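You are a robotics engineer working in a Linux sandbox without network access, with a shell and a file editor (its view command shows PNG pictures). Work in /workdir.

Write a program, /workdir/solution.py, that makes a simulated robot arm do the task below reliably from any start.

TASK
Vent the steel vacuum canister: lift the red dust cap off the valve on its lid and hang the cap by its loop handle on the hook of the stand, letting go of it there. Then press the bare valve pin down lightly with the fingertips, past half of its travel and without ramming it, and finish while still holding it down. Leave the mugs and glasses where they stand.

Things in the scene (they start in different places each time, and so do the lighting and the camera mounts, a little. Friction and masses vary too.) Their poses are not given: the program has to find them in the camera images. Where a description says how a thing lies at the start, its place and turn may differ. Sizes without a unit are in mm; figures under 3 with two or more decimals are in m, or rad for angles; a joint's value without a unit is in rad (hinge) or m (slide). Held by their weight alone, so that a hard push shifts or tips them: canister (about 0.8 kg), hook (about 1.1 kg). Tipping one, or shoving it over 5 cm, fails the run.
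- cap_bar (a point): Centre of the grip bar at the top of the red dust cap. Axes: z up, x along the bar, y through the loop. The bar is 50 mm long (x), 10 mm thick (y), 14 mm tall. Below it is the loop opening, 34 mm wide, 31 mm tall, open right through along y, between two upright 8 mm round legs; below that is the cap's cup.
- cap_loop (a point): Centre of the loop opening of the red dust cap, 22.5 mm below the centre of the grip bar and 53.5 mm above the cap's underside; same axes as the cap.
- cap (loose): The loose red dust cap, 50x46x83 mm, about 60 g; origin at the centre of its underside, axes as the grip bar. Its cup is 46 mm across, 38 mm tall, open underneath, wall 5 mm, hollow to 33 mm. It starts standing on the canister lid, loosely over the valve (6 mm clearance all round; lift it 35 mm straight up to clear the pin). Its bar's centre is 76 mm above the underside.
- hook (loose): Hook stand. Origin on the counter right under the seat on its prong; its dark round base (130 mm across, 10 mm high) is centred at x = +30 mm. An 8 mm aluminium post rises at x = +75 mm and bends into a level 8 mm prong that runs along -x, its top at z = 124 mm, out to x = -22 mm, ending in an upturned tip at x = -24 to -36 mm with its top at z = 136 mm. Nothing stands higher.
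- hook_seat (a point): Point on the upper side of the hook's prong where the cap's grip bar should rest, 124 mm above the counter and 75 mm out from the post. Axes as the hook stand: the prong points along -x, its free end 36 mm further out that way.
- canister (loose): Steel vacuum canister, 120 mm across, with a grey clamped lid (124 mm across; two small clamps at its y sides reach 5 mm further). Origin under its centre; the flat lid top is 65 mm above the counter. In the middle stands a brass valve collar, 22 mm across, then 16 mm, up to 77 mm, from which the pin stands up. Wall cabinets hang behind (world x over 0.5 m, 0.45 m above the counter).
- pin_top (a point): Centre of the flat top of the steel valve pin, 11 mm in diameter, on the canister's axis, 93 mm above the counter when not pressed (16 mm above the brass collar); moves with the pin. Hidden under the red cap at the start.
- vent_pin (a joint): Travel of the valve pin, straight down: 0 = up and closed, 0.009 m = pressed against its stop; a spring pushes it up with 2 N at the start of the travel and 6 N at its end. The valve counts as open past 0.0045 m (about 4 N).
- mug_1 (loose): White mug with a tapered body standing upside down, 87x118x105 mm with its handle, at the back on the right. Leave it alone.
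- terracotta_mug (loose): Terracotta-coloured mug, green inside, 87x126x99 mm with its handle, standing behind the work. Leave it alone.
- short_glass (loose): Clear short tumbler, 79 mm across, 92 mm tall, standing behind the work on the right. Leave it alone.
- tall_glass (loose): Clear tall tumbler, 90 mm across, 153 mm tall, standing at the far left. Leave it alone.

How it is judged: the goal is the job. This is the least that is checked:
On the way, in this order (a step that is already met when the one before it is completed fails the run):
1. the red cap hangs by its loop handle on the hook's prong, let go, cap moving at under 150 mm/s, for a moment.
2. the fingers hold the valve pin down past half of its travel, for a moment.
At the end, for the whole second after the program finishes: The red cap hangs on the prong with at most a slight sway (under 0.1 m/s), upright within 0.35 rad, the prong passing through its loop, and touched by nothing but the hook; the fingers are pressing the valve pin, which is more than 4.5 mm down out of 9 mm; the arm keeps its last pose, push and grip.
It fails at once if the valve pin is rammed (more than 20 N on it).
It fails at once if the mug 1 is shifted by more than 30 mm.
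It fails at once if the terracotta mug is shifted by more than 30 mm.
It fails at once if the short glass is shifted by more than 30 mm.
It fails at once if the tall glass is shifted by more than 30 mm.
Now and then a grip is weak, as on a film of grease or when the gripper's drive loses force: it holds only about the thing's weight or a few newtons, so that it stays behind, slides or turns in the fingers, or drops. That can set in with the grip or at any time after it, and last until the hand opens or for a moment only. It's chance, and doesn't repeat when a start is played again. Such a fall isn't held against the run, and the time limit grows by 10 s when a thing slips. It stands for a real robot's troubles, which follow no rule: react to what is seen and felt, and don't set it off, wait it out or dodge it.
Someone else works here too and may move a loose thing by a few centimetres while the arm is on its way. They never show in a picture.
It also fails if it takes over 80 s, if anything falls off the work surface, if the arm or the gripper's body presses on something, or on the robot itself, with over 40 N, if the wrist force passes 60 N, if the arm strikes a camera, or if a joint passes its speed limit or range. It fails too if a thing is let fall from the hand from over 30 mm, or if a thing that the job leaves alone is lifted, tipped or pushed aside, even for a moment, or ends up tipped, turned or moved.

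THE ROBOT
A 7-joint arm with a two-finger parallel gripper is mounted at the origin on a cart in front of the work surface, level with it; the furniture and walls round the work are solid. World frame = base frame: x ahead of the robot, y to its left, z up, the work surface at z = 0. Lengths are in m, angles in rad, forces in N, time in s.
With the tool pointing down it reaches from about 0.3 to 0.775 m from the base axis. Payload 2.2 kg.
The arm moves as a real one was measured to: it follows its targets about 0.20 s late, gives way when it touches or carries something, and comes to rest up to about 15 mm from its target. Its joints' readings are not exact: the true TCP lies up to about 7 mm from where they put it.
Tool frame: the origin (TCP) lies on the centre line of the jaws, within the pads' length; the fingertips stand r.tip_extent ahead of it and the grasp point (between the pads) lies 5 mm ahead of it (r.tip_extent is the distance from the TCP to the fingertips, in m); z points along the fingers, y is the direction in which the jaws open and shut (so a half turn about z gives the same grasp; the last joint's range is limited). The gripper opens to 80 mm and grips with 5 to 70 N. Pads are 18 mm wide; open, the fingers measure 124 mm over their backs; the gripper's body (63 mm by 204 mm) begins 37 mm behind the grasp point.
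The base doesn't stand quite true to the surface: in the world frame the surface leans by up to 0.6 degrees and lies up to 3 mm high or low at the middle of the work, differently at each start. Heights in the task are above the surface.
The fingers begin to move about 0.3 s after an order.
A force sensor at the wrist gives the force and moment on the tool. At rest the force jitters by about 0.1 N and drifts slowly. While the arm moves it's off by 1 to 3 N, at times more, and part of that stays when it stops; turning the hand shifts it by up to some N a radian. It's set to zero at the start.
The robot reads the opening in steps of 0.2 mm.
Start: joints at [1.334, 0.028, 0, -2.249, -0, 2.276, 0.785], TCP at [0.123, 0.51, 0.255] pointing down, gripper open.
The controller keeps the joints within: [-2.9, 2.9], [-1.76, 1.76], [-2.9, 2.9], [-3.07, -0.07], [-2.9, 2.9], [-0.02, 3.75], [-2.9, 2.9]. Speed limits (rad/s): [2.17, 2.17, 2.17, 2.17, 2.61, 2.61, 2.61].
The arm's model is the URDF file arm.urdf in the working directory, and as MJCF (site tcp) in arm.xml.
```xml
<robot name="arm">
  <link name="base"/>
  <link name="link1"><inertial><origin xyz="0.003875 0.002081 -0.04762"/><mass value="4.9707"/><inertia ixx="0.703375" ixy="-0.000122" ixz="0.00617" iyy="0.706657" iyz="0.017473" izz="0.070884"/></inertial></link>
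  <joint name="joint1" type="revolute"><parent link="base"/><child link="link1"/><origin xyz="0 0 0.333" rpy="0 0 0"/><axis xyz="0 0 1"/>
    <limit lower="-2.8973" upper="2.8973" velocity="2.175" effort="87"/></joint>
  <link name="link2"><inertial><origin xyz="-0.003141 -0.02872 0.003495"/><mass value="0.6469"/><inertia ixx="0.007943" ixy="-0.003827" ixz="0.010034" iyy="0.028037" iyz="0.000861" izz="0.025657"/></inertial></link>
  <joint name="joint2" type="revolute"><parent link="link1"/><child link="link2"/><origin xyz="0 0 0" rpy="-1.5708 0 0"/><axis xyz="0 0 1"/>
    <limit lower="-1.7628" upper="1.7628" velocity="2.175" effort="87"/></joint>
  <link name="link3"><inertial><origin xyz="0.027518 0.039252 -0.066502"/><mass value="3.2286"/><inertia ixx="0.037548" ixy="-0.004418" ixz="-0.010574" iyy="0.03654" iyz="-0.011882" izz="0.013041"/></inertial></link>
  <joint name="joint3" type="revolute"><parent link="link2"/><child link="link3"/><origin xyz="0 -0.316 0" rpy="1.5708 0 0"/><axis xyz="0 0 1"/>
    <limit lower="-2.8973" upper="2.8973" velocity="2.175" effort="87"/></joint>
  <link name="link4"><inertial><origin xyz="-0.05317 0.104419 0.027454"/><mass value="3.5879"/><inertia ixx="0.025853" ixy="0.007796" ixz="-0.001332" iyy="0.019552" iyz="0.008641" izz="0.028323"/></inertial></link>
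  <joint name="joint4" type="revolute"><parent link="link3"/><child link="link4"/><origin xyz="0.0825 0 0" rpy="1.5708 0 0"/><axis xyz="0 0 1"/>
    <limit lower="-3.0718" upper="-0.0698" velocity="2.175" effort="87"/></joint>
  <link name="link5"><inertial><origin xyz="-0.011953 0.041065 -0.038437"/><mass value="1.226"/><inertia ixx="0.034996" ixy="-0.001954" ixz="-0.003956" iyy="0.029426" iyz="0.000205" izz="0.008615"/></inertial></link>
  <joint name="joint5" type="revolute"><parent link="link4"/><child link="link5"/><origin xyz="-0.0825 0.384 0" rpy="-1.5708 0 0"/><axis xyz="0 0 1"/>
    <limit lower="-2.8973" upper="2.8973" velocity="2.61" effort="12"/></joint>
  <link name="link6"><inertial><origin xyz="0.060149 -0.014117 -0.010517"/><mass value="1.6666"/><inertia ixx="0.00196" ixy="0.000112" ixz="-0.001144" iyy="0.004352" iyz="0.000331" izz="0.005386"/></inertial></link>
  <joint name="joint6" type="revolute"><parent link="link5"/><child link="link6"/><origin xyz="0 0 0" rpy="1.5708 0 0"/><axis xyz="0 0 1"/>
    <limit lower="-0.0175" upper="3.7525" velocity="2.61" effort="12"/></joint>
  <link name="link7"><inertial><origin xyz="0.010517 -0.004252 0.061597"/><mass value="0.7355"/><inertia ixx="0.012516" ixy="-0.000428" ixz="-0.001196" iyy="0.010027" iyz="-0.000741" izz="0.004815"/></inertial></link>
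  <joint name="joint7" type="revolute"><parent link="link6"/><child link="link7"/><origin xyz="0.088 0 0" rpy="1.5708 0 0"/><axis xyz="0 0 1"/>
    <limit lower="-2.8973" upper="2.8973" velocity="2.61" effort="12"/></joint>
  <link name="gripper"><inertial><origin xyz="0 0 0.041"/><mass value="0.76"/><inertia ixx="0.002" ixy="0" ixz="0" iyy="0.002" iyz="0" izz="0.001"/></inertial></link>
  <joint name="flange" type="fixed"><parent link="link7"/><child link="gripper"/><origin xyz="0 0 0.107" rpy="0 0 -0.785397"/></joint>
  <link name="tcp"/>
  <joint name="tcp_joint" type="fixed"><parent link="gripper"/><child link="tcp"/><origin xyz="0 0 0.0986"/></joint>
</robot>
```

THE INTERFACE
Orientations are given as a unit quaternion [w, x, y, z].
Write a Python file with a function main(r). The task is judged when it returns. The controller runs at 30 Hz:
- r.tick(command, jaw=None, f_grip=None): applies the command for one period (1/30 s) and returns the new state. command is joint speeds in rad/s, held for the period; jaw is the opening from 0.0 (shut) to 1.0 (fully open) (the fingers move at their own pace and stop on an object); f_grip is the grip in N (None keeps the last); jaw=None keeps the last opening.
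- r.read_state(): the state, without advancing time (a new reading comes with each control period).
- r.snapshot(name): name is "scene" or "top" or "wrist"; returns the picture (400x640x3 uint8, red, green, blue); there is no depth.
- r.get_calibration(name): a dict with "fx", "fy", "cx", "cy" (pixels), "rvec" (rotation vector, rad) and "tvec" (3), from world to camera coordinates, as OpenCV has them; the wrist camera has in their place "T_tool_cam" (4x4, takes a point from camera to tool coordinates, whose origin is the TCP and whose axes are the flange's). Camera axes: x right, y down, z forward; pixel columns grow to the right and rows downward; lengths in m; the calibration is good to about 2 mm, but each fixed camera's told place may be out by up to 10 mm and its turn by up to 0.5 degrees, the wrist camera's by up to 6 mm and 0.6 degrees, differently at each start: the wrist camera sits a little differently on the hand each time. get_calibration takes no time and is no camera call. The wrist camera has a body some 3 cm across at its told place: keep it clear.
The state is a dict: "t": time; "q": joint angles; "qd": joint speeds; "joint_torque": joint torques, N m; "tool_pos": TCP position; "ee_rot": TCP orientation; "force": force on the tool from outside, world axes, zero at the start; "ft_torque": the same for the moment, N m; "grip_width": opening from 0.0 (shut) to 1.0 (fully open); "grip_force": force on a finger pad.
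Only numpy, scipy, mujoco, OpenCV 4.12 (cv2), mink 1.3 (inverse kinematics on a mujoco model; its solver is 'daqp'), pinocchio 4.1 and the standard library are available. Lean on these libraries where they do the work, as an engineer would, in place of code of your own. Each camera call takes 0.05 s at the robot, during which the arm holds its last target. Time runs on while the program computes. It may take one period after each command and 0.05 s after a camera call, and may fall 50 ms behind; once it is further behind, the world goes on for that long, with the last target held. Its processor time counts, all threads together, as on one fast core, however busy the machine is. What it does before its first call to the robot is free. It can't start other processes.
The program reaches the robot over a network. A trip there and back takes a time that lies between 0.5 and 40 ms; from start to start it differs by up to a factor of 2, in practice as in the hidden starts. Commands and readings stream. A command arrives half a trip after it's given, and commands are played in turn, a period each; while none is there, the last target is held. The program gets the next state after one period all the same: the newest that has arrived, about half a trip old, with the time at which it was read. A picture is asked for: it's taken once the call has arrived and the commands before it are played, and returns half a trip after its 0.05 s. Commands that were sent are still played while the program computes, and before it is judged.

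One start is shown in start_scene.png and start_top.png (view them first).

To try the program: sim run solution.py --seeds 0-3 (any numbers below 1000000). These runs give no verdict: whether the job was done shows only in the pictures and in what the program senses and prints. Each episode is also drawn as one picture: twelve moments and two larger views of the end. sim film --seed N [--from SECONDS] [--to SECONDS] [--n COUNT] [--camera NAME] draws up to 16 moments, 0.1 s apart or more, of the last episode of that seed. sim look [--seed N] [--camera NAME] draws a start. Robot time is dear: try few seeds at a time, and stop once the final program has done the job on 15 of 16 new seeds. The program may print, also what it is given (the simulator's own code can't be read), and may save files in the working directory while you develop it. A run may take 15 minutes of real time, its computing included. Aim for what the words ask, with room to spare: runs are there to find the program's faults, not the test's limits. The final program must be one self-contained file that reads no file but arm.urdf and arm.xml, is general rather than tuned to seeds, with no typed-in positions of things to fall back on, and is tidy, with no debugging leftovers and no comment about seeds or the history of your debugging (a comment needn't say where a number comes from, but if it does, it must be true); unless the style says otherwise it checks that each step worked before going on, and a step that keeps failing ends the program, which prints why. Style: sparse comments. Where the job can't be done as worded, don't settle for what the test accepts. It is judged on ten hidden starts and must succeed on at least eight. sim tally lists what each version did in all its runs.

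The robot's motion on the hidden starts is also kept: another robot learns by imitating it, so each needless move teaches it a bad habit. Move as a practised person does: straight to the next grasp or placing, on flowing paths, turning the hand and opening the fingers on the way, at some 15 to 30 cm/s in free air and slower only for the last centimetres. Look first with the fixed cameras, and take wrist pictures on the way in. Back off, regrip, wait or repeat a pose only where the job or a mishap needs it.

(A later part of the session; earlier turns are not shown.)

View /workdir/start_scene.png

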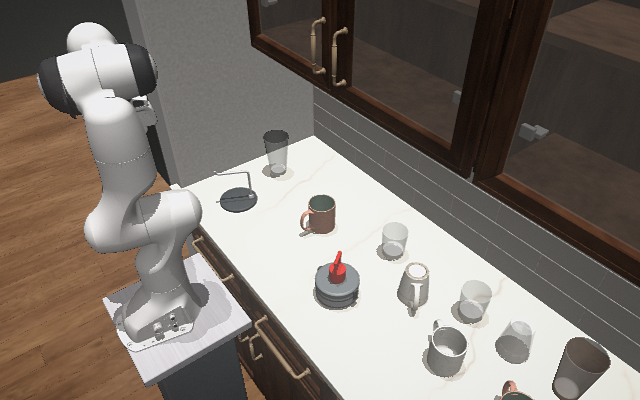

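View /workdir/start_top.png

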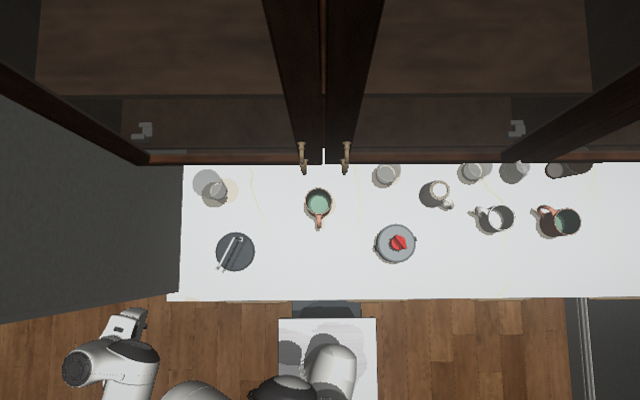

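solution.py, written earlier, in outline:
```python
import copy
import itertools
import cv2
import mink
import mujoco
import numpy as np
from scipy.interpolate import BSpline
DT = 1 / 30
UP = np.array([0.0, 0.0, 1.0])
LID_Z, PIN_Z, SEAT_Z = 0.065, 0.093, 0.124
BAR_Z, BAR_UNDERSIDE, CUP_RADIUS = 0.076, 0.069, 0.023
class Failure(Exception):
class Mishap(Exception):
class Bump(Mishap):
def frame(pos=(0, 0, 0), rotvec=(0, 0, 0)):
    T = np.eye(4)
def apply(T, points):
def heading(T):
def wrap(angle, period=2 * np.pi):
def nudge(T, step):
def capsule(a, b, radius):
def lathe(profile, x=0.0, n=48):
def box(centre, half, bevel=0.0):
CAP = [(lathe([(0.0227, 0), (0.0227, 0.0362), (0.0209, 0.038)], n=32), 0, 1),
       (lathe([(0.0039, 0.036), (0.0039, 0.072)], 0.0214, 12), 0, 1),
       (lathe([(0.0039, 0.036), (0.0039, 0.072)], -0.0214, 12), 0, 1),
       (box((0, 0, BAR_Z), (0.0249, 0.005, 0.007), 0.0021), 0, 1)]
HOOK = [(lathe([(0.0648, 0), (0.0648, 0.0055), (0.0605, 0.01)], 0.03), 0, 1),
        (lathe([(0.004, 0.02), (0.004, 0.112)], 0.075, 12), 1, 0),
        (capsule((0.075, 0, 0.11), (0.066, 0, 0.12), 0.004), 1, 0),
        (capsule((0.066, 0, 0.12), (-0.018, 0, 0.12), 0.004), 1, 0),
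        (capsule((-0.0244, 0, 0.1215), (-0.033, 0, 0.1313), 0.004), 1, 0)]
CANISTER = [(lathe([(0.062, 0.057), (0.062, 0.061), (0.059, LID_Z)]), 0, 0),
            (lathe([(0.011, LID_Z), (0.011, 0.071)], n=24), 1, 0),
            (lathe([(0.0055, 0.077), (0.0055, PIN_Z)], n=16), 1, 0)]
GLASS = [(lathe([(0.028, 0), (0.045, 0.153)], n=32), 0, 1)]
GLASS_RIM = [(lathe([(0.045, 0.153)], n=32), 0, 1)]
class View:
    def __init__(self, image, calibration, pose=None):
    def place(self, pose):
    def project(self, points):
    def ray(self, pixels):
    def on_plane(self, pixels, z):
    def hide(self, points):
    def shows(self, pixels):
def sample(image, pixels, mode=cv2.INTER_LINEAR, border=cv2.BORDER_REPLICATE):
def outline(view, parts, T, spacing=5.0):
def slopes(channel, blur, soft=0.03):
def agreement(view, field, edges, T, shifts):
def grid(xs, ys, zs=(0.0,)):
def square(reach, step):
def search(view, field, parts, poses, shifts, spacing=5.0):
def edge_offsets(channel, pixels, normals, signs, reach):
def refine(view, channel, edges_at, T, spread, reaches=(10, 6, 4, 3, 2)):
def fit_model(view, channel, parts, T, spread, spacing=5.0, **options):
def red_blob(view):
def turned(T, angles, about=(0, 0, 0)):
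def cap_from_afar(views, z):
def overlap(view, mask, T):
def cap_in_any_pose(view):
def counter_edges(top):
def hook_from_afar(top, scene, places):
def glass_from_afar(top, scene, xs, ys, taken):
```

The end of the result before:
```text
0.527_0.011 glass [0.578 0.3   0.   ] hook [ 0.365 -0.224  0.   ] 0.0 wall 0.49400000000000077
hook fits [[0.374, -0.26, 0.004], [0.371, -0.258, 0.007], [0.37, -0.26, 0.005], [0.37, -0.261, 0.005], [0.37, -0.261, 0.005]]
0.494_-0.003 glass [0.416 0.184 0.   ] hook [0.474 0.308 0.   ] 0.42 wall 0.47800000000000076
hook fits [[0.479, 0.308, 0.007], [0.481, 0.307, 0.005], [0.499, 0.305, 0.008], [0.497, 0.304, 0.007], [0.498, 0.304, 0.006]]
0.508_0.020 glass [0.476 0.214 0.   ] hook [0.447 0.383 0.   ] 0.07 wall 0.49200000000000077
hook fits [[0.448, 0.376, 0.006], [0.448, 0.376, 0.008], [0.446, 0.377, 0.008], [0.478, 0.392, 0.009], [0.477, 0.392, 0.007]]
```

```bash
cd /workdir && cat > t16.py <<'E'
import pickle,numpy as np,cv2
from solution import *
L=pickle.load(open('d/r0.494_-0.003.pkl','rb'));g=np.array([.416,.184])
ih=[x[4] for x in L['fits'] if x[1]=='CAP' and x[0]==6][-1]
for k,(pose,st,jaw,c) in enumerate(L['log']):
    if 7.6<st['t']<11.2 and k%2==0:
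        a=pose.copy();a[:3]=st['tool_pos'];p=apply(hand_frames(a)@ih,np.zeros(3))
        print('%.2f'%st['t'],a.round(3),'cap foot',p.round(3),'gap %.0f'%(1e3*(np.linalg.norm(p[:2]-g)-.068)),st['force'].round(1))
im=cv2.imread('pics/part_0_16.png');print(im.shape)
h,w=im.shape[0]//4,im.shape[1]//4
fr=[im[i//4*h:(i//4+1)*h,i%4*w:(i%4+1)*w] for i in range(16)]
d=np.clip(128+4*(fr[15].astype(int)-fr[0]),0,255).astype(np.uint8)
cv2.imwrite('m.png',np.vstack([cv2.resize(x[70:180],None,fx=4,fy=4) for x in(fr[0],fr[15],d)]))
E
python t16.py
```

View /workdir/m.png

View /workdir/g0.494_-0.003.png

```text
7.63 [ 0.387 -0.117  0.299 -0.84  -0.001] cap foot [ 0.386 -0.117  0.213] gap 235 [-2.6  5.5 -0.2]
7.70 [ 0.387 -0.099  0.301 -0.855 -0.001] cap foot [ 0.386 -0.1    0.215] gap 217 [-0.5  3.2 -2.6]
7.77 [ 0.387 -0.081  0.303 -0.87  -0.001] cap foot [ 0.386 -0.082  0.217] gap 199 [-1.6  3.1 -2.5]
7.83 [ 0.387 -0.063  0.305 -0.885 -0.001] cap foot [ 0.387 -0.064  0.219] gap 182 [-4.   4.5 -1.9]
7.90 [ 0.387 -0.046  0.306 -0.901 -0.001] cap foot [ 0.387 -0.046  0.22 ] gap 164 [-2.7  4.9 -1.8]
7.97 [ 0.388 -0.028  0.308 -0.916 -0.002] cap foot [ 0.387 -0.029  0.222] gap 147 [-3.6  3.5 -1.4]
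8.03 [ 0.388 -0.01   0.309 -0.931 -0.002] cap foot [ 0.387 -0.011  0.223] gap 129 [-3.1  3.4 -0.9]
8.10 [ 0.388  0.007  0.309 -0.947 -0.002] cap foot [0.387 0.007 0.223] gap 111 [-2.3  3.9 -3.4]
8.17 [ 0.388  0.025  0.31  -0.962 -0.002] cap foot [0.387 0.025 0.224] gap 94 [-2.7  3.8 -0.5]
8.23 [ 0.388  0.043  0.311 -0.978 -0.002] cap foot [0.387 0.042 0.225] gap 77 [-2.4  3.5  0.4]
8.30 [ 0.387  0.06   0.311 -0.993 -0.002] cap foot [0.387 0.06  0.225] gap 60 [-2.8  2.3  0.2]
8.37 [ 0.387  0.078  0.312 -1.008 -0.002] cap foot [0.386 0.078 0.226] gap 43 [-2.7  4.9  0.6]
8.43 [ 0.387  0.095  0.312 -1.024 -0.002] cap foot [0.386 0.095 0.226] gap 26 [-3.4  4.7 -1.4]
8.50 [ 0.387  0.113  0.311 -1.039 -0.002] cap foot [0.386 0.112 0.225] gap 9 [-3.5  5.8 -2.4]
8.57 [ 0.388  0.13   0.31  -1.054 -0.002] cap foot [0.387 0.13  0.224] gap -7 [-3.   4.7 -1.5]
8.63 [ 0.388  0.148  0.309 -1.069 -0.002] cap foot [0.387 0.147 0.223] gap -22 [-1.5  5.  -0.6]
8.70 [ 0.389  0.165  0.307 -1.084 -0.002] cap foot [0.388 0.165 0.221] gap -34 [-1.3  4.4 -2.3]
8.77 [ 0.389  0.183  0.304 -1.099 -0.002] cap foot [0.389 0.182 0.218] gap -40 [-1.8  3.9 -1.3]
8.83 [ 0.39   0.2    0.3   -1.113 -0.002] cap foot [0.389 0.199 0.214] gap -37 [-0.7  4.5 -0.7]
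8.90 [ 0.39   0.216  0.294 -1.126 -0.002] cap foot [0.39  0.216 0.208] gap -26 [-1.7  2.9 -0.2]
9.02 [ 0.391  0.243  0.28  -1.136 -0.002] cap foot [0.39  0.242 0.194] gap -4 [0.6 8.2 0.6]
9.08 [ 3.910e-01  2.530e-01  2.700e-01 -1.142e+00  1.000e-03] cap foot [0.391 0.253 0.184] gap 5 [-0.8  9.4  0.6]
9.15 [ 0.392  0.261  0.259 -1.146  0.01 ] cap foot [0.391 0.259 0.173] gap 11 [-1.3  6.6  1.1]
9.22 [ 0.393  0.266  0.247 -1.147  0.02 ] cap foot [0.393 0.264 0.161] gap 15 [-3.2  5.9 -1. ]
9.33 [ 0.397  0.271  0.223 -1.147  0.027] cap foot [0.397 0.269 0.137] gap 19 [-2.8  5.2  0.8]
9.40 [ 0.399  0.273  0.209 -1.148  0.032] cap foot [0.399 0.27  0.123] gap 19 [-3.1  5.3 -3.1]
9.47 [ 0.401  0.274  0.197 -1.148  0.036] cap foot [0.401 0.27  0.111] gap 20 [-1.6  6.7 -0.5]
9.53 [ 0.404  0.275  0.187 -1.148  0.038] cap foot [0.404 0.271 0.101] gap 20 [-2.2  6.8 -0.9]
9.60 [ 0.409  0.276  0.179 -1.148  0.041] cap foot [0.41  0.272 0.093] gap 20 [-2.1  5.9 -0.9]
9.67 [ 0.417  0.277  0.173 -1.148  0.042] cap foot [0.417 0.273 0.087] gap 21 [-2.7  4.7 -2.2]
9.73 [ 0.424  0.278  0.17  -1.148  0.042] cap foot [0.425 0.274 0.084] gap 22 [-3.   6.3 -1.5]
9.86 [ 0.438  0.281  0.167 -1.148  0.043] cap foot [0.438 0.277 0.081] gap 28 [-0.4  4.9 -2.3]
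9.93 [ 0.443  0.283  0.167 -1.147  0.044] cap foot [0.443 0.279 0.081] gap 31 [-1.4  5.2 -0.1]
9.99 [ 0.447  0.284  0.166 -1.146  0.045] cap foot [0.448 0.28  0.081] gap 33 [-2.   5.7 -1.5]
10.06 [ 0.45   0.286  0.166 -1.146  0.045] cap foot [0.451 0.282 0.08 ] gap 36 [-1.5  4.1 -1.5]
10.12 [ 0.454  0.288  0.166 -1.145  0.045] cap foot [0.455 0.284 0.08 ] gap 39 [-2.2  5.4 -1.3]
10.19 [ 0.458  0.29   0.166 -1.145  0.046] cap foot [0.459 0.286 0.08 ] gap 43 [-1.9  5.9 -1.4]
10.26 [ 0.463  0.293  0.166 -1.145  0.046] cap foot [0.463 0.289 0.08 ] gap 47 [-2.6  4.9 -1.8]
10.32 [ 0.467  0.295  0.166 -1.145  0.046] cap foot [0.468 0.291 0.08 ] gap 51 [-2.1  4.8 -0.2]
10.39 [ 0.472  0.297  0.166 -1.145  0.046] cap foot [0.473 0.293 0.08 ] gap 55 [-3.   5.6 -1.2]
10.46 [ 0.477  0.299  0.166 -1.145  0.046] cap foot [0.478 0.295 0.08 ] gap 59 [-2.2  5.3 -0.9]
10.53 [ 0.482  0.301  0.166 -1.145  0.046] cap foot [0.483 0.297 0.08 ] gap 63 [-1.9  4.9 -1. ]
10.59 [ 0.487  0.303  0.166 -1.145  0.046] cap foot [0.488 0.299 0.08 ] gap 67 [-2.7  5.9  0.1]
10.71 [ 0.494  0.306  0.163 -1.145  0.046] cap foot [0.495 0.302 0.077] gap 74 [-1.   5.4 -0.6]
10.78 [ 0.496  0.307  0.16  -1.144  0.046] cap foot [0.497 0.303 0.074] gap 76 [-2.   6.  -0.4]
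10.84 [ 0.498  0.308  0.156 -1.144  0.047] cap foot [0.499 0.303 0.07 ] gap 77 [-2.2  4.8  0.1]
10.91 [ 0.498  0.308  0.152 -1.144  0.047] cap foot [0.499 0.304 0.067] gap 78 [-2.2  5.4 -0.4]
10.97 [ 0.499  0.308  0.15  -1.144  0.047] cap foot [0.499 0.304 0.064] gap 78 [-2.4  4.8 -0.4]
11.04 [ 0.499  0.308  0.148 -1.144  0.047] cap foot [0.5   0.304 0.062] gap 78 [-2.5  4.5 -1.7]
11.11 [ 0.499  0.308  0.147 -1.144  0.047] cap foot [0.5   0.304 0.061] gap 78 [-2.6  4.9 -1. ]
11.18 [ 0.499  0.308  0.147 -1.144  0.047] cap foot [0.5   0.304 0.061] gap 78 [-2.3  5.5 -1. ]
(900, 1200, 3)
```

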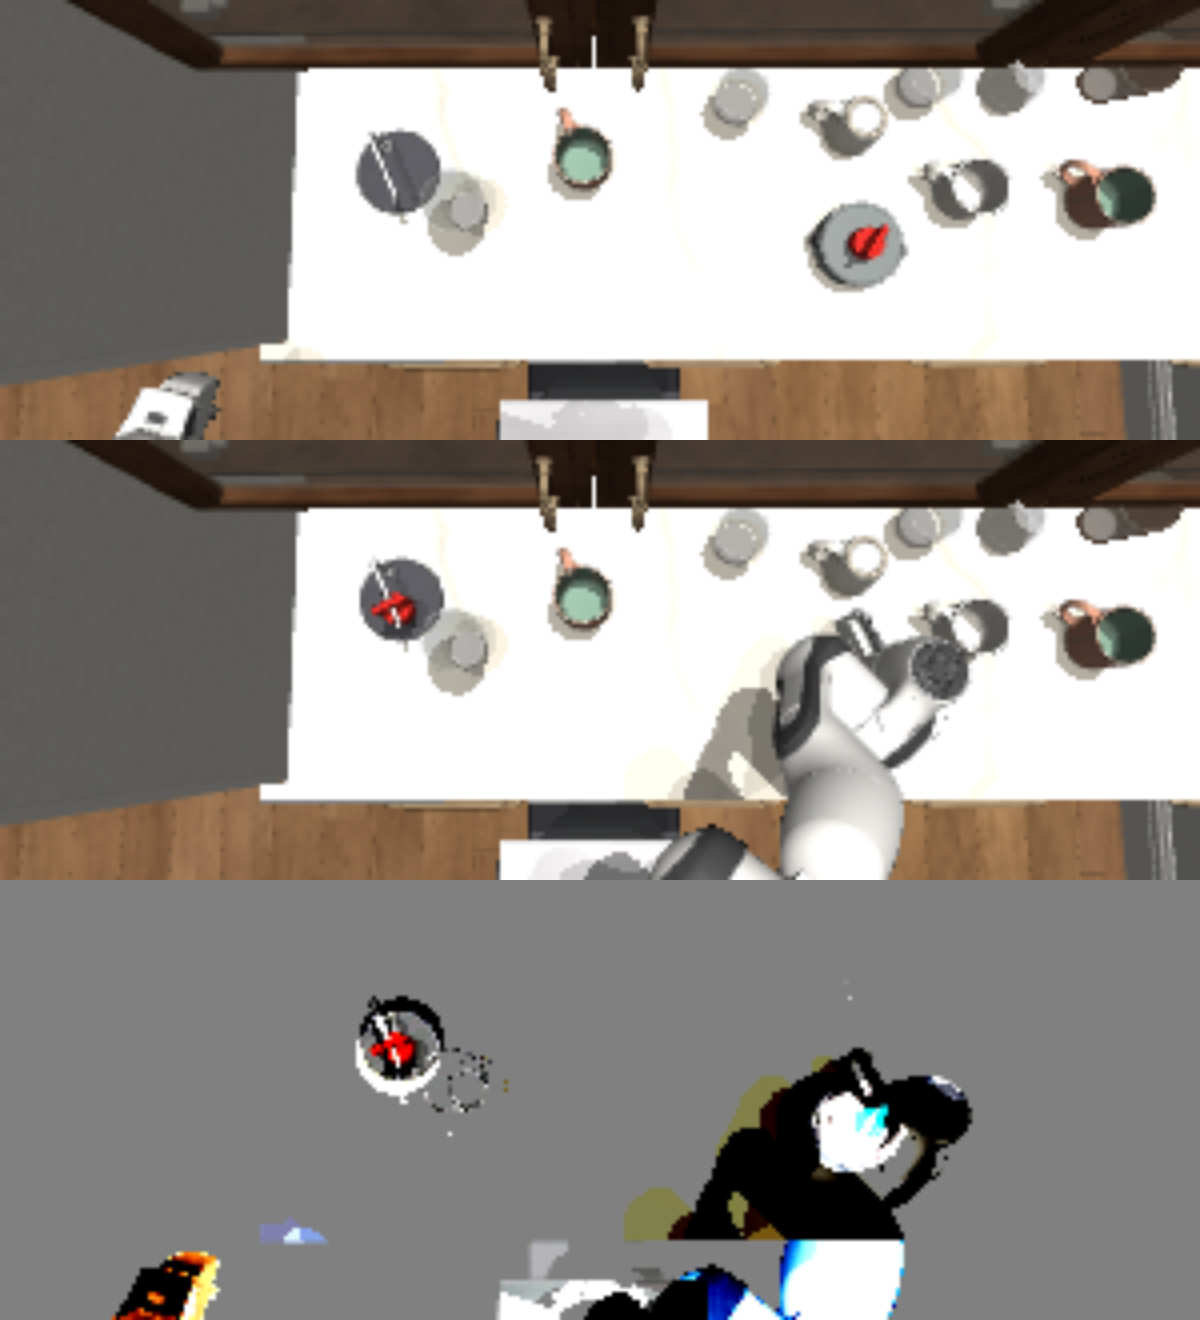

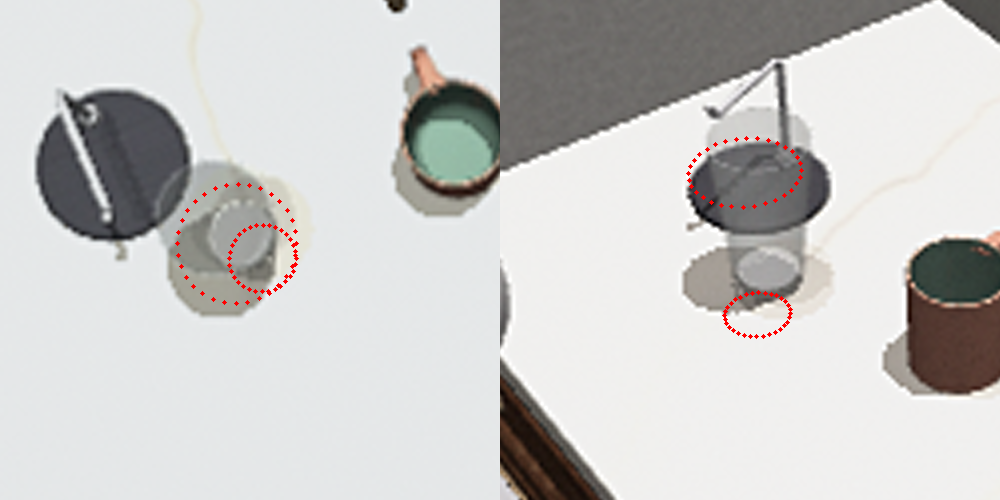

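```bash
cd /workdir && cat > t17.py <<'E'
import pickle,glob,os,numpy as np,cv2
from solution import *
if not os.path.exists('starts.pkl'):
    S={}
    for f in sorted(glob.glob('d/r*.pkl'),key=os.path.getmtime):
        L=pickle.load(open(f,'rb'));P={n:im for n,im,_ in reversed(L['pics'])}
        S[f[3:-4]]=(P['top'],P['scene'],L['cal'])
    pickle.dump(S,open('starts.pkl','wb'))
S=pickle.load(open('starts.pkl','rb'));tiles=[]
for k,(tag,(a,b,c)) in enumerate(S.items()):
    top,scene=View(a,c['top']),View(b,c['scene']);room=Room(top,scene)
    g=apply(np.linalg.inv(room.hook),room.glass);print(k,tag,room.glass.round(3),'in hook',g[:2].round(3))
    ims=[]
    for v in(top,scene):
        im=cv2.resize(v.image[...,::-1],None,fx=3,fy=3,interpolation=cv2.INTER_CUBIC)
        for q in v.project(apply(frame(room.glass),GLASS[0][0]))[::2]:cv2.circle(im,tuple((q*3+1).astype(int)),1,(0,0,255),-1)
        c=(v.project(room.glass[None]+.08*UP)[0]*3).astype(int);ims.append(cv2.getRectSubPix(im,(170,220),tuple(map(float,c))))
    t=np.hstack(ims);cv2.putText(t,str(k),(3,20),0,.7,(255,0,0),2);tiles.append(t)
while len(tiles)%5:tiles.append(0*tiles[0])
cv2.imwrite('m.png',np.vstack([np.hstack(tiles[i:i+5]) for i in range(0,len(tiles),5)]))
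E
python t17.py
```

View /workdir/m.png

```text
0 0.521_0.011 [0.582 0.392 0.   ] in hook [0.356 0.546]
1 0.483_0.015 [0.582 0.368 0.   ] in hook [0.246 0.57 ]
2 0.482_0.007 [0.568 0.344 0.   ] in hook [0.265 0.045]
3 0.506_0.015 [0.572 0.398 0.   ] in hook [-0.155  0.62 ]
4 0.502_-0.020 [0.582 0.38  0.   ] in hook [ 0.275 -0.067]
5 0.534_-0.019 [0.58 0.31 0.  ] in hook [-0.134  0.474]
6 0.490_-0.031 [0.556 0.334 0.   ] in hook [0.33  0.643]
7 0.499_-0.039 [0.58  0.376 0.   ] in hook [-0.054  0.707]
8 0.486_0.019 [0.562 0.35  0.   ] in hook [0.042 0.148]
9 0.522_-0.007 [0.562 0.304 0.   ] in hook [0.17  0.027]
10 0.498_-0.036 [0.606 0.308 0.   ] in hook [0.297 0.068]
11 0.501_0.001 [0.584 0.35  0.   ] in hook [-0.073  0.703]
12 0.485_-0.012 [0.54 0.34 0.  ] in hook [-0.177  0.58 ]
13 0.513_-0.011 [0.524 0.346 0.   ] in hook [0.016 0.269]
14 0.512_0.005 [0.58  0.314 0.   ] in hook [ 0.28 -0.1 ]
15 0.530_0.017 [0.56  0.312 0.   ] in hook [0.206 0.079]
16 0.488_-0.002 [0.55  0.332 0.   ] in hook [0.474 0.421]
17 0.508_-0.011 [0.552 0.272 0.   ] in hook [ 0.169 -0.135]
18 0.525_-0.005 [0.57  0.296 0.   ] in hook [0.18  0.118]
19 0.515_0.010 [0.584 0.322 0.   ] in hook [0.456 0.423]
20 0.527_0.011 [0.578 0.3   0.   ] in hook [0.213 0.524]
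21 0.494_-0.003 [0.416 0.184 0.   ] in hook [-0.103 -0.09 ]
22 0.508_0.020 [0.476 0.214 0.   ] in hook [ 0.017 -0.171]
23 0.496_0.012 [0.554 0.284 0.   ] in hook [0.235 0.056]
24 0.519_-0.003 [0.548 0.312 0.   ] in hook [0.247 0.593]
25 0.501_-0.007 [0.564 0.322 0.   ] in hook [0.217 0.079]
```

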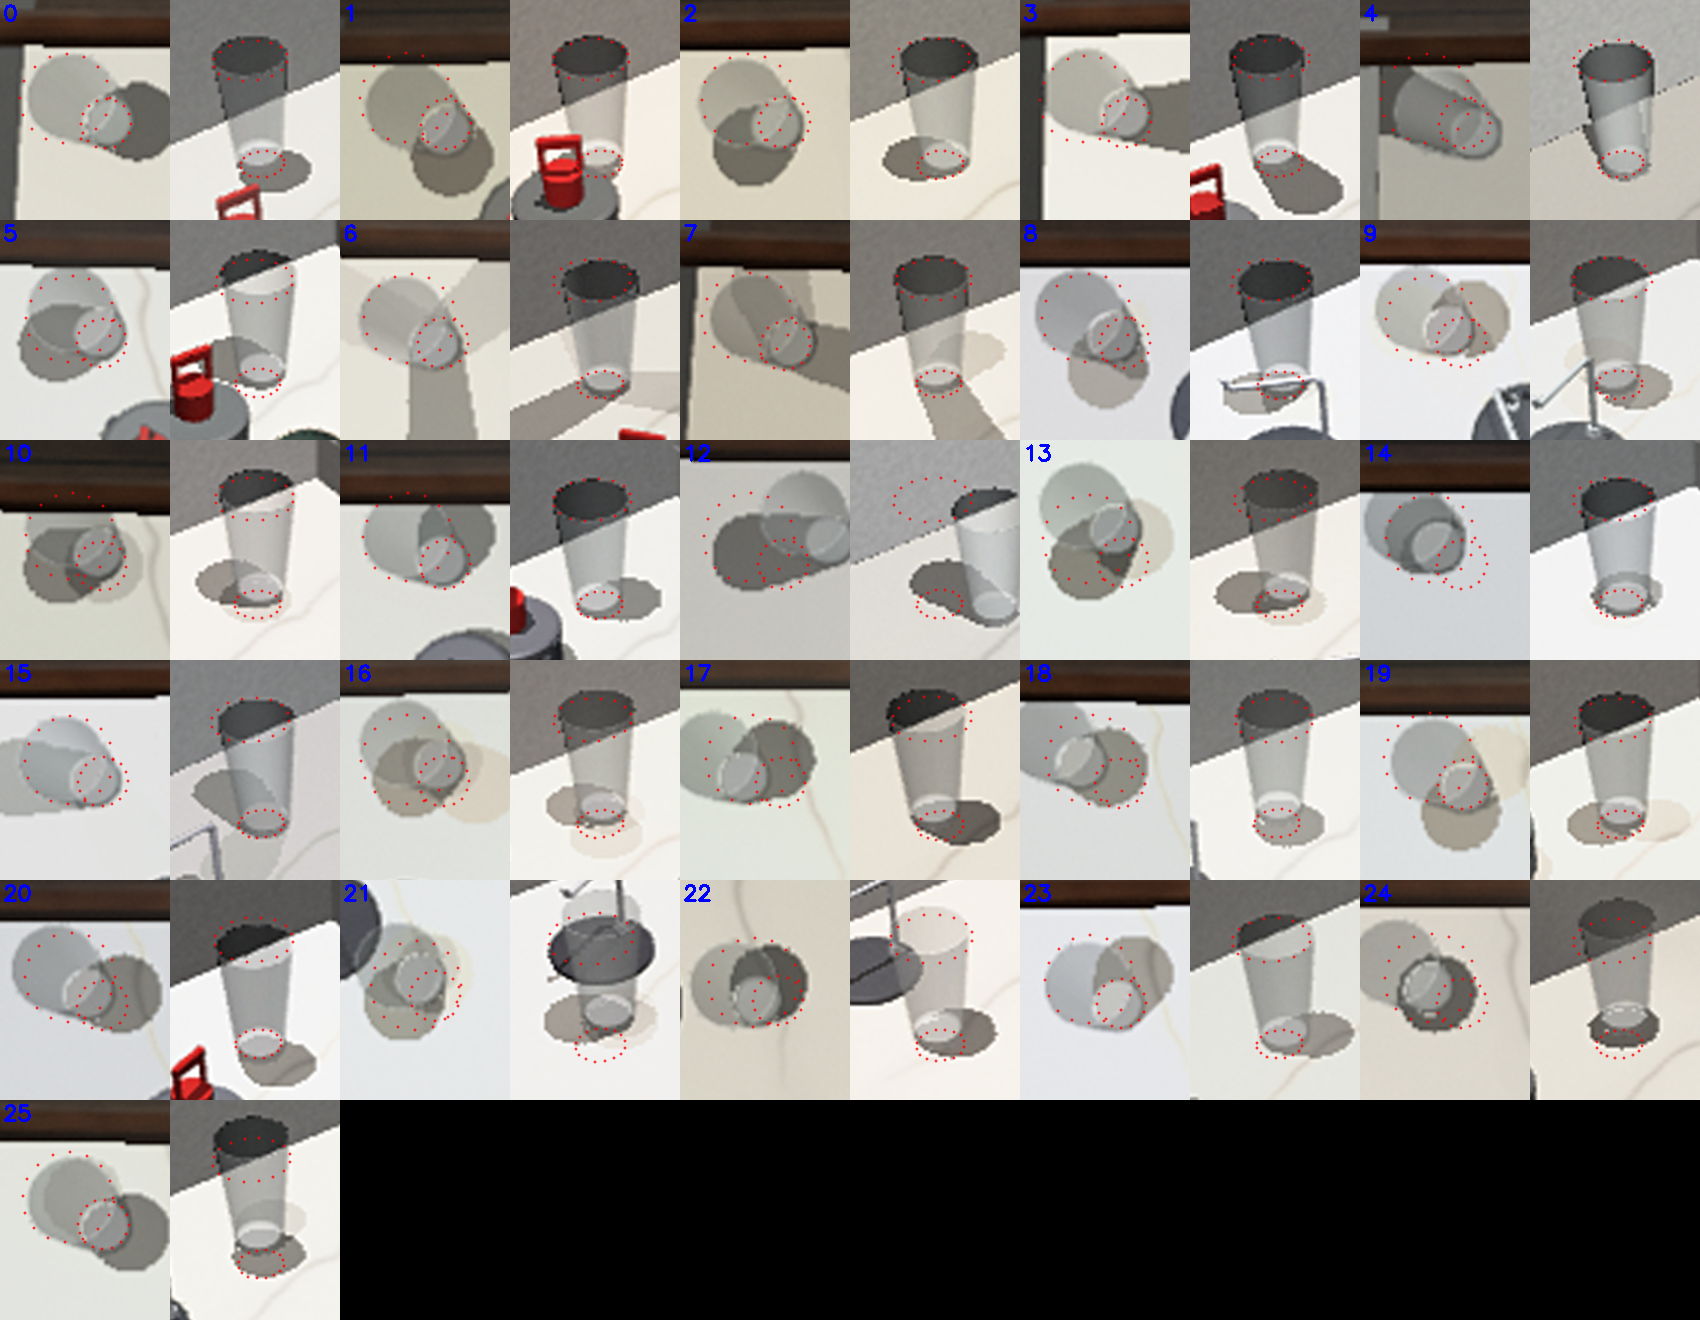

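```bash
cd /workdir && cat > t18.py <<'E'
import pickle,time,numpy as np,cv2
import solution as S_
from solution import *
GLASS=[(lathe([(0.027,0),(0.044,0.153)],n=32),0,1)]
RIM=[(lathe([(0.044,0.153)],n=32),0,1)]
FOOT=[(lathe([(0.027,0.012)],n=32),0,0)]
def glass_from_afar(top, scene, xs, ys, taken):
    places = grid(xs, ys)
    middle = frame(places.mean(0))
    def match(view,models):
        field=slopes(view.light,0.9,0.015)
        return sum(w*agreement(view,field,outline(view,parts,middle,3.0),middle,places-places.mean(0)) for w,parts in models).astype(np.float32)
    from_top,from_side=match(top,[(1,RIM),(.7,FOOT)]),match(scene,[(1,GLASS),(.5,RIM)])
    tint = np.log((top.image[..., 0] + np.float32(20)) / (top.image[..., 1] + np.float32(20)))
    rims = top.project(places + 0.153 * UP)[None]
    from_top -= 4 * sample(cv2.blur(np.abs(tint - np.median(sample(tint, rims))), (19, 19)), rims)[0]
    for spot in taken:
        from_top -= np.linalg.norm((places - spot)[:, :2], axis=1) < 0.09
    slack = cv2.dilate(from_side.reshape(len(xs), len(ys)), np.ones((13, 13), np.uint8)).ravel()
    above = places[(from_top + slack).argmax()]
    near = np.abs(places - above).max(1) < 0.026
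    global LAST;LAST=above,places[near][from_side[near].argmax()]
    return (LAST[0]+LAST[1]) / 2
S_.glass_from_afar=glass_from_afar
S=pickle.load(open('starts.pkl','rb'));tiles=[]
for k,(tag,(a,b,c)) in enumerate(S.items()):
    top,scene=View(a,c['top']),View(b,c['scene']);t=time.time();room=Room(top,scene);t=time.time()-t
    g=apply(np.linalg.inv(room.hook),room.glass);print(k,tag,room.glass.round(3),'in hook',g[:2].round(3),(LAST[0]-LAST[1]).round(3),round(t,2))
    ims=[]
    for v,p in zip((top,scene),LAST):
        im=cv2.resize(v.image[...,::-1],None,fx=3,fy=3,interpolation=cv2.INTER_CUBIC)
        for q in v.project(apply(frame(p),GLASS[0][0]))[::2]:cv2.circle(im,tuple((q*3+1).astype(int)),1,(0,0,255),-1)
        c=(v.project(room.glass[None]+.08*UP)[0]*3).astype(int);ims.append(cv2.getRectSubPix(im,(170,220),tuple(map(float,c))))
    t=np.hstack(ims);cv2.putText(t,str(k),(3,20),0,.7,(255,0,0),2);tiles.append(t)
while len(tiles)%5:tiles.append(0*tiles[0])
cv2.imwrite('m.png',np.vstack([np.hstack(tiles[i:i+5]) for i in range(0,len(tiles),5)]))
E
python t18.py
```

View /workdir/m.png

```text
0 0.521_0.011 [0.582 0.394 0.   ] in hook [0.357 0.548] [-0.004 -0.02   0.   ] 0.31
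1 0.483_0.015 [0.582 0.372 0.   ] in hook [0.247 0.574] [-0.008 -0.008  0.   ] 0.29
2 0.482_0.007 [0.57  0.346 0.   ] in hook [0.267 0.047] [-0.016  0.004  0.   ] 0.27
3 0.506_0.015 [0.574 0.4   0.   ] in hook [-0.154  0.623] [ 0.004 -0.024  0.   ] 0.27
4 0.502_-0.020 [0.574 0.366 0.   ] in hook [ 0.261 -0.074] [-0.016 -0.012  0.   ] 0.28
5 0.534_-0.019 [0.454 0.008 0.   ] in hook [-0.103  0.148] [ 0.004 -0.016  0.   ] 0.28
6 0.490_-0.031 [0.558 0.336 0.   ] in hook [0.333 0.644] [-0.004  0.016  0.   ] 0.28
7 0.499_-0.039 [0.58  0.378 0.   ] in hook [-0.055  0.709] [-0.004 -0.012  0.   ] 0.27
8 0.486_0.019 [0.564 0.35  0.   ] in hook [0.044 0.149] [0.    0.012 0.   ] 0.28
9 0.522_-0.007 [0.564 0.312 0.   ] in hook [0.175 0.034] [0.008 0.    0.   ] 0.27
10 0.498_-0.036 [0.61  0.322 0.   ] in hook [0.296 0.083] [-0.02  -0.004  0.   ] 0.27
11 0.501_0.001 [0.586 0.354 0.   ] in hook [-0.073  0.707] [0.008 0.004 0.   ] 0.28
12 0.485_-0.012 [0.572 0.284 0.   ] in hook [-0.125  0.542] [-0.016  0.     0.   ] 0.28
13 0.513_-0.011 [0.55  0.354 0.   ] in hook [0.038 0.285] [ 0.02  -0.004  0.   ] 0.28
14 0.512_0.005 [0.592 0.324 0.   ] in hook [ 0.293 -0.093] [0.008 0.024 0.   ] 0.28
15 0.530_0.017 [0.562 0.314 0.   ] in hook [0.208 0.081] [-0.008  0.004  0.   ] 0.28
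16 0.488_-0.002 [0.566 0.344 0.   ] in hook [0.493 0.424] [ 0.004 -0.008  0.   ] 0.28
17 0.508_-0.011 [0.558 0.306 0.   ] in hook [ 0.19  -0.108] [0.   0.02 0.  ] 0.3
18 0.525_-0.005 [0.588 0.328 0.   ] in hook [0.181 0.155] [0.012 0.024 0.   ] 0.31
19 0.515_0.010 [0.584 0.322 0.   ] in hook [0.456 0.423] [-0.02 -0.02  0.  ] 0.31
20 0.527_0.011 [0.578 0.3   0.   ] in hook [0.213 0.524] [0.012 0.024 0.   ] 0.31
21 0.494_-0.003 [0.414 0.186 0.   ] in hook [-0.104 -0.087] [-0.024  0.02   0.   ] 0.3
22 0.508_0.020 [0.476 0.23  0.   ] in hook [ 0.018 -0.155] [-0.008  0.012  0.   ] 0.29
23 0.496_0.012 [0.554 0.288 0.   ] in hook [0.234 0.059] [-0.016  0.     0.   ] 0.3
24 0.519_-0.003 [0.57  0.346 0.   ] in hook [0.273 0.623] [-0.012  0.004  0.   ] 0.28
25 0.501_-0.007 [0.562 0.32  0.   ] in hook [0.215 0.076] [-0.004  0.     0.   ] 0.28
```

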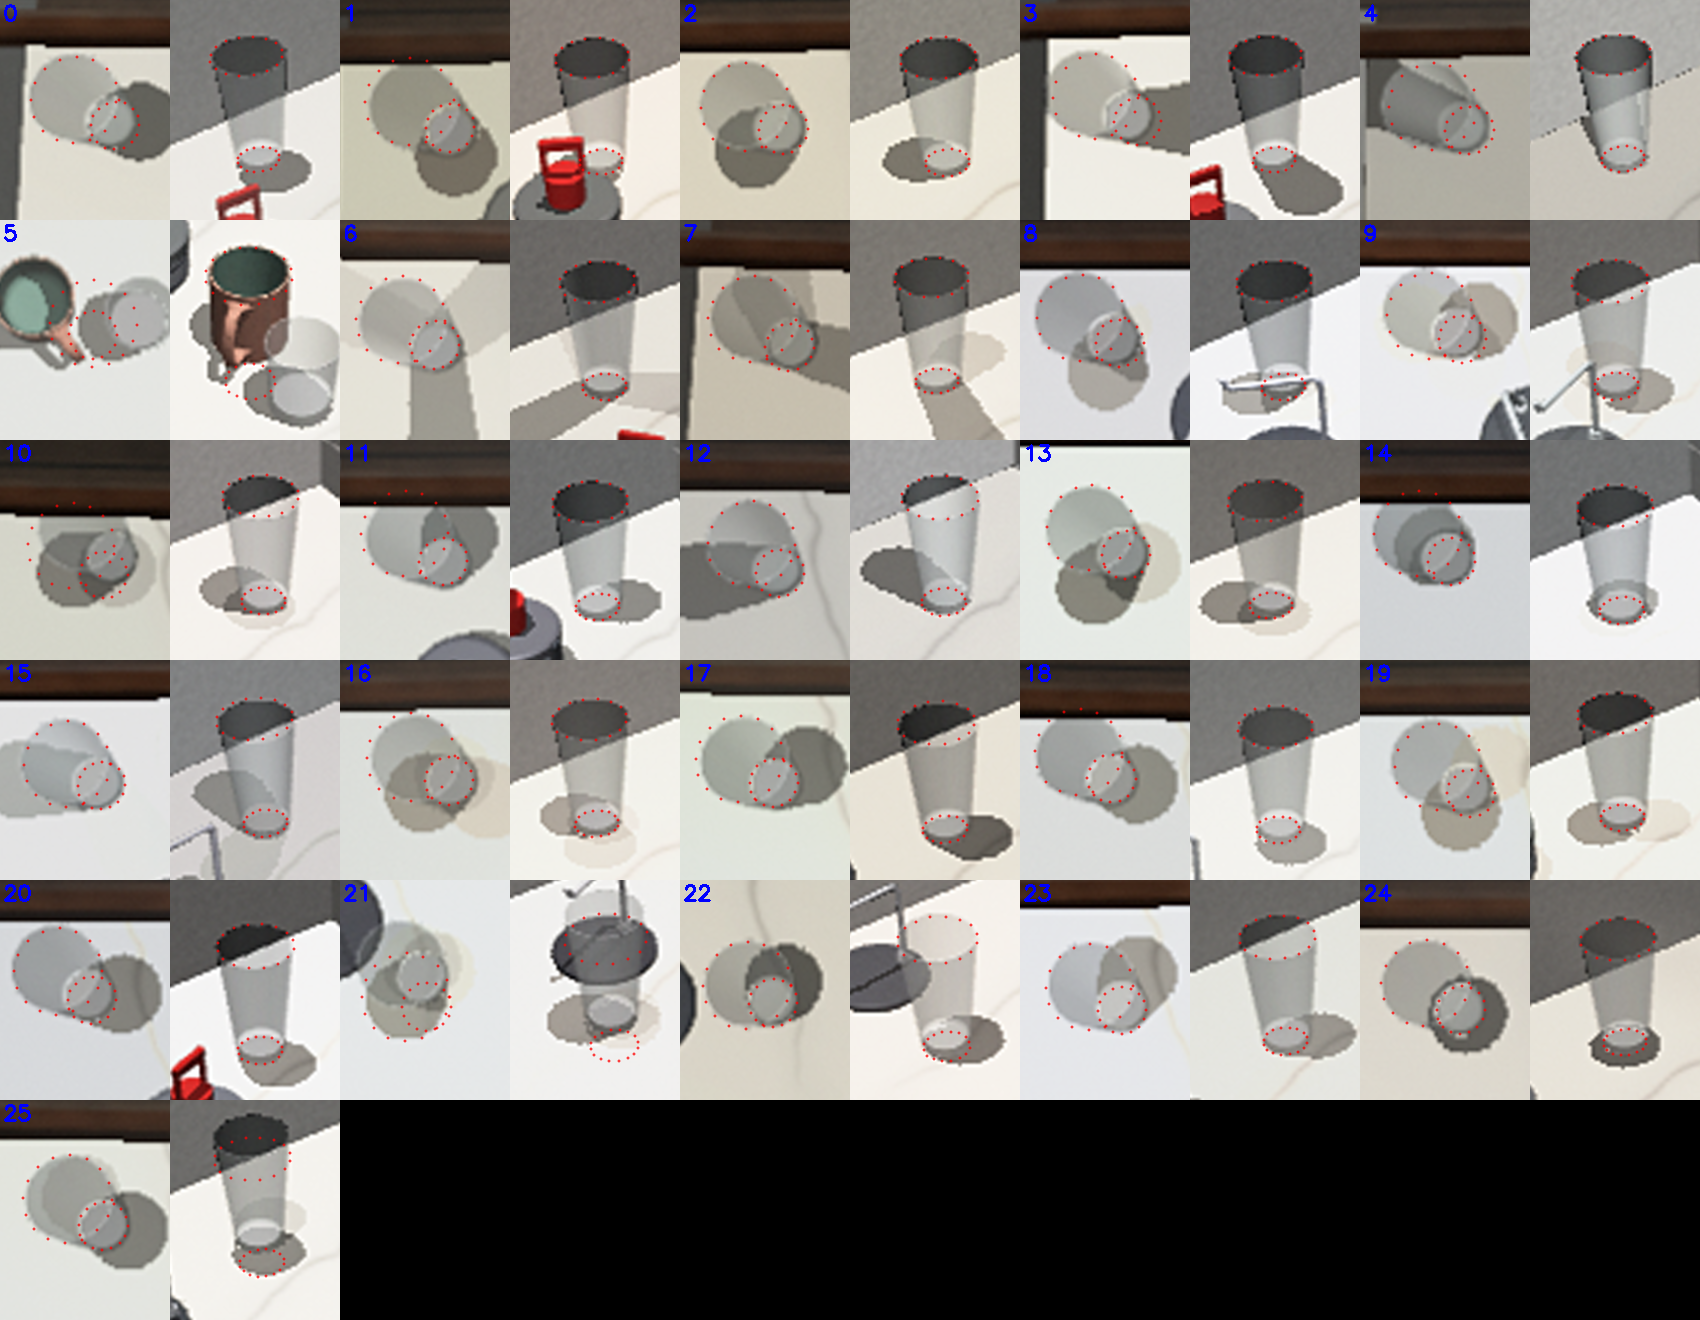

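```bash
cd /workdir && cat > t19.py <<'E'
import pickle,itertools,numpy as np,cv2
import solution as S_
from solution import *
S=pickle.load(open('starts.pkl','rb'))
truth=np.array([[.582,.394],[.582,.372],[.57,.346],[.574,.4],[.574,.366],[.584,.316],[.558,.336],[.58,.378],[.564,.35],[.564,.312],[.61,.322],[.586,.354],[.572,.284],[.55,.354],[.592,.324],[.562,.314],[.566,.344],[.558,.306],[.588,.328],[.584,.322],[.578,.3],[.44,.2],[.476,.23],[.554,.288],[.57,.346],[.572,.328]])
args=[]
def grab(*a):args.append(a);return np.array([.5,.3,0])
S_.glass_from_afar=grab
for a,b,c in S.values():Room(View(a,c['top']),View(b,c['scene']))
for rr,fr,fz,fs in [(.0425,.026,.012,0),(.0425,.025,.015,0),(.042,.027,.006,1),(.043,.028,.006,1)]:
    GL=[(lathe([(0.027,0),(rr,0.153)],n=32),0,1)];RIM=[(lathe([(rr,0.153)],n=32),0,1)];FOOT=[(lathe([(fr,fz)],n=32),0,fs)]
    pre=[]
    for top,scene,xs,ys,taken in args:
        places=grid(xs,ys);middle=frame(places.mean(0))
        m=lambda v,p:agreement(v,slopes(v.light,.9,.015),outline(v,p,middle,3.),middle,places-places.mean(0)).astype(np.float32)
        tint = np.log((top.image[..., 0] + np.float32(20)) / (top.image[..., 1] + np.float32(20)))
        rims = top.project(places + 0.153 * UP)[None]
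        pen=4 * sample(cv2.blur(np.abs(tint - np.median(sample(tint, rims))), (19, 19)), rims)[0]
        for spot in taken:pen+=np.linalg.norm((places - spot)[:, :2], axis=1) < 0.09
        pre.append((places,len(xs),m(top,RIM),m(top,FOOT),m(scene,GL),m(scene,RIM),pen))
    for wf,wr in itertools.product((.5,1),(0,.25)):
        err=[];mar=[]
        for (places,n,a,b,c,d,pen),t in zip(pre,truth):
            ft=a+wf*b-pen;fsd=c+wr*d
            tot=ft+cv2.dilate(fsd.reshape(n,-1),np.ones((13,13),np.uint8)).ravel();above=places[tot.argmax()]
            near=np.abs(places-above).max(1)<.026;e=(above+places[near][fsd[near].argmax()])/2
            err.append(np.linalg.norm(e[:2]-t)*1e3);far=np.linalg.norm(places[:,:2]-t,axis=1)>.06;mar.append(tot[~far].max()-tot[far].max())
        print(rr,fr,fz,fs,wf,wr,np.round(err).astype(int).tolist(),np.sort(mar)[:3].round(2))
E
python t19.py
```

```text
0.0425 0.026 0.012 0 0.5 0 [3, 4, 0, 3, 3, 9, 0, 2, 4, 4, 28, 0, 2, 2, 13, 7, 0, 2, 37, 6, 4, 30, 18, 3, 44, 11] [0.02 0.05 0.11]
0.0425 0.026 0.012 0 0.5 0.25 [3, 2, 0, 2, 0, 9, 0, 0, 4, 4, 28, 0, 4, 2, 13, 4, 0, 2, 37, 6, 4, 30, 18, 3, 2, 11] [0.04 0.07 0.18]
0.0425 0.026 0.012 0 1 0 [3, 4, 2, 4, 3, 8, 0, 2, 4, 4, 0, 2, 2, 2, 13, 6, 0, 2, 0, 6, 4, 30, 0, 2, 2, 11] [0.11 0.15 0.2 ]
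0.0425 0.026 0.012 0 1 0.25 [3, 2, 2, 8, 0, 8, 0, 0, 4, 4, 0, 2, 4, 2, 4, 4, 0, 2, 0, 6, 9, 30, 0, 2, 2, 11] [0.02 0.15 0.25]
0.0425 0.025 0.015 0 0.5 0 [3, 4, 0, 4, 3, 9, 0, 2, 4, 10, 28, 0, 3, 2, 13, 7, 0, 6, 37, 4, 4, 30, 18, 2, 2, 11] [0.03 0.06 0.12]
0.0425 0.025 0.015 0 0.5 0.25 [3, 2, 0, 4, 0, 9, 0, 0, 4, 10, 28, 0, 6, 2, 13, 4, 0, 2, 37, 4, 4, 30, 18, 2, 2, 11] [0.03 0.08 0.19]
0.0425 0.025 0.015 0 1 0 [3, 4, 0, 4, 3, 8, 0, 2, 4, 10, 0, 2, 3, 2, 4, 7, 0, 6, 0, 6, 4, 30, 2, 2, 2, 11] [0.09 0.21 0.23]
0.0425 0.025 0.015 0 1 0.25 [3, 2, 0, 4, 0, 8, 0, 0, 4, 10, 0, 2, 6, 2, 4, 4, 0, 4, 0, 6, 4, 30, 2, 2, 2, 11] [0.   0.23 0.27]
0.042 0.027 0.006 1 0.5 0 [63, 14, 2, 6, 2, 9, 2, 2, 2, 10, 28, 18, 62, 0, 13, 14, 21, 43, 37, 2, 39, 30, 18, 2, 44, 16] [-0.21 -0.13  0.08]
0.042 0.027 0.006 1 0.5 0.25 [63, 11, 2, 4, 0, 9, 2, 2, 2, 10, 28, 18, 60, 2, 13, 12, 21, 43, 37, 2, 39, 36, 18, 2, 44, 24] [-0.18 -0.11  0.09]
0.042 0.027 0.006 1 1 0 [63, 30, 42, 6, 2, 9, 4, 219, 0, 10, 28, 18, 62, 17, 13, 4, 21, 30, 17, 2, 21, 30, 18, 4, 40, 17] [-0.09 -0.03 -0.02]
0.042 0.027 0.006 1 1 0.25 [63, 16, 10, 6, 0, 9, 4, 2, 0, 10, 2, 18, 60, 17, 13, 2, 21, 30, 17, 2, 21, 36, 18, 4, 40, 17] [-0.1  -0.05  0.12]
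0.043 0.028 0.006 1 0.5 0 [63, 23, 2, 3, 3, 9, 3, 0, 0, 0, 28, 18, 60, 17, 14, 4, 22, 39, 37, 0, 39, 29, 18, 2, 44, 16] [-0.17 -0.11  0.12]
0.043 0.028 0.006 1 0.5 0.25 [63, 14, 2, 0, 0, 9, 3, 0, 0, 0, 18, 18, 60, 17, 13, 3, 22, 39, 37, 0, 0, 30, 18, 2, 44, 16] [-0.12 -0.05  0.15]
0.043 0.028 0.006 1 1 0 [45, 23, 11, 3, 3, 9, 4, 2, 0, 0, 18, 6, 59, 16, 14, 4, 22, 35, 17, 0, 21, 29, 18, 2, 39, 17] [-0.09  0.02  0.05]
0.043 0.028 0.006 1 1 0.25 [63, 23, 11, 0, 0, 9, 4, 2, 0, 0, 18, 6, 58, 16, 13, 3, 4, 30, 17, 0, 21, 30, 18, 2, 39, 17] [-0.09 -0.02  0.16]
```

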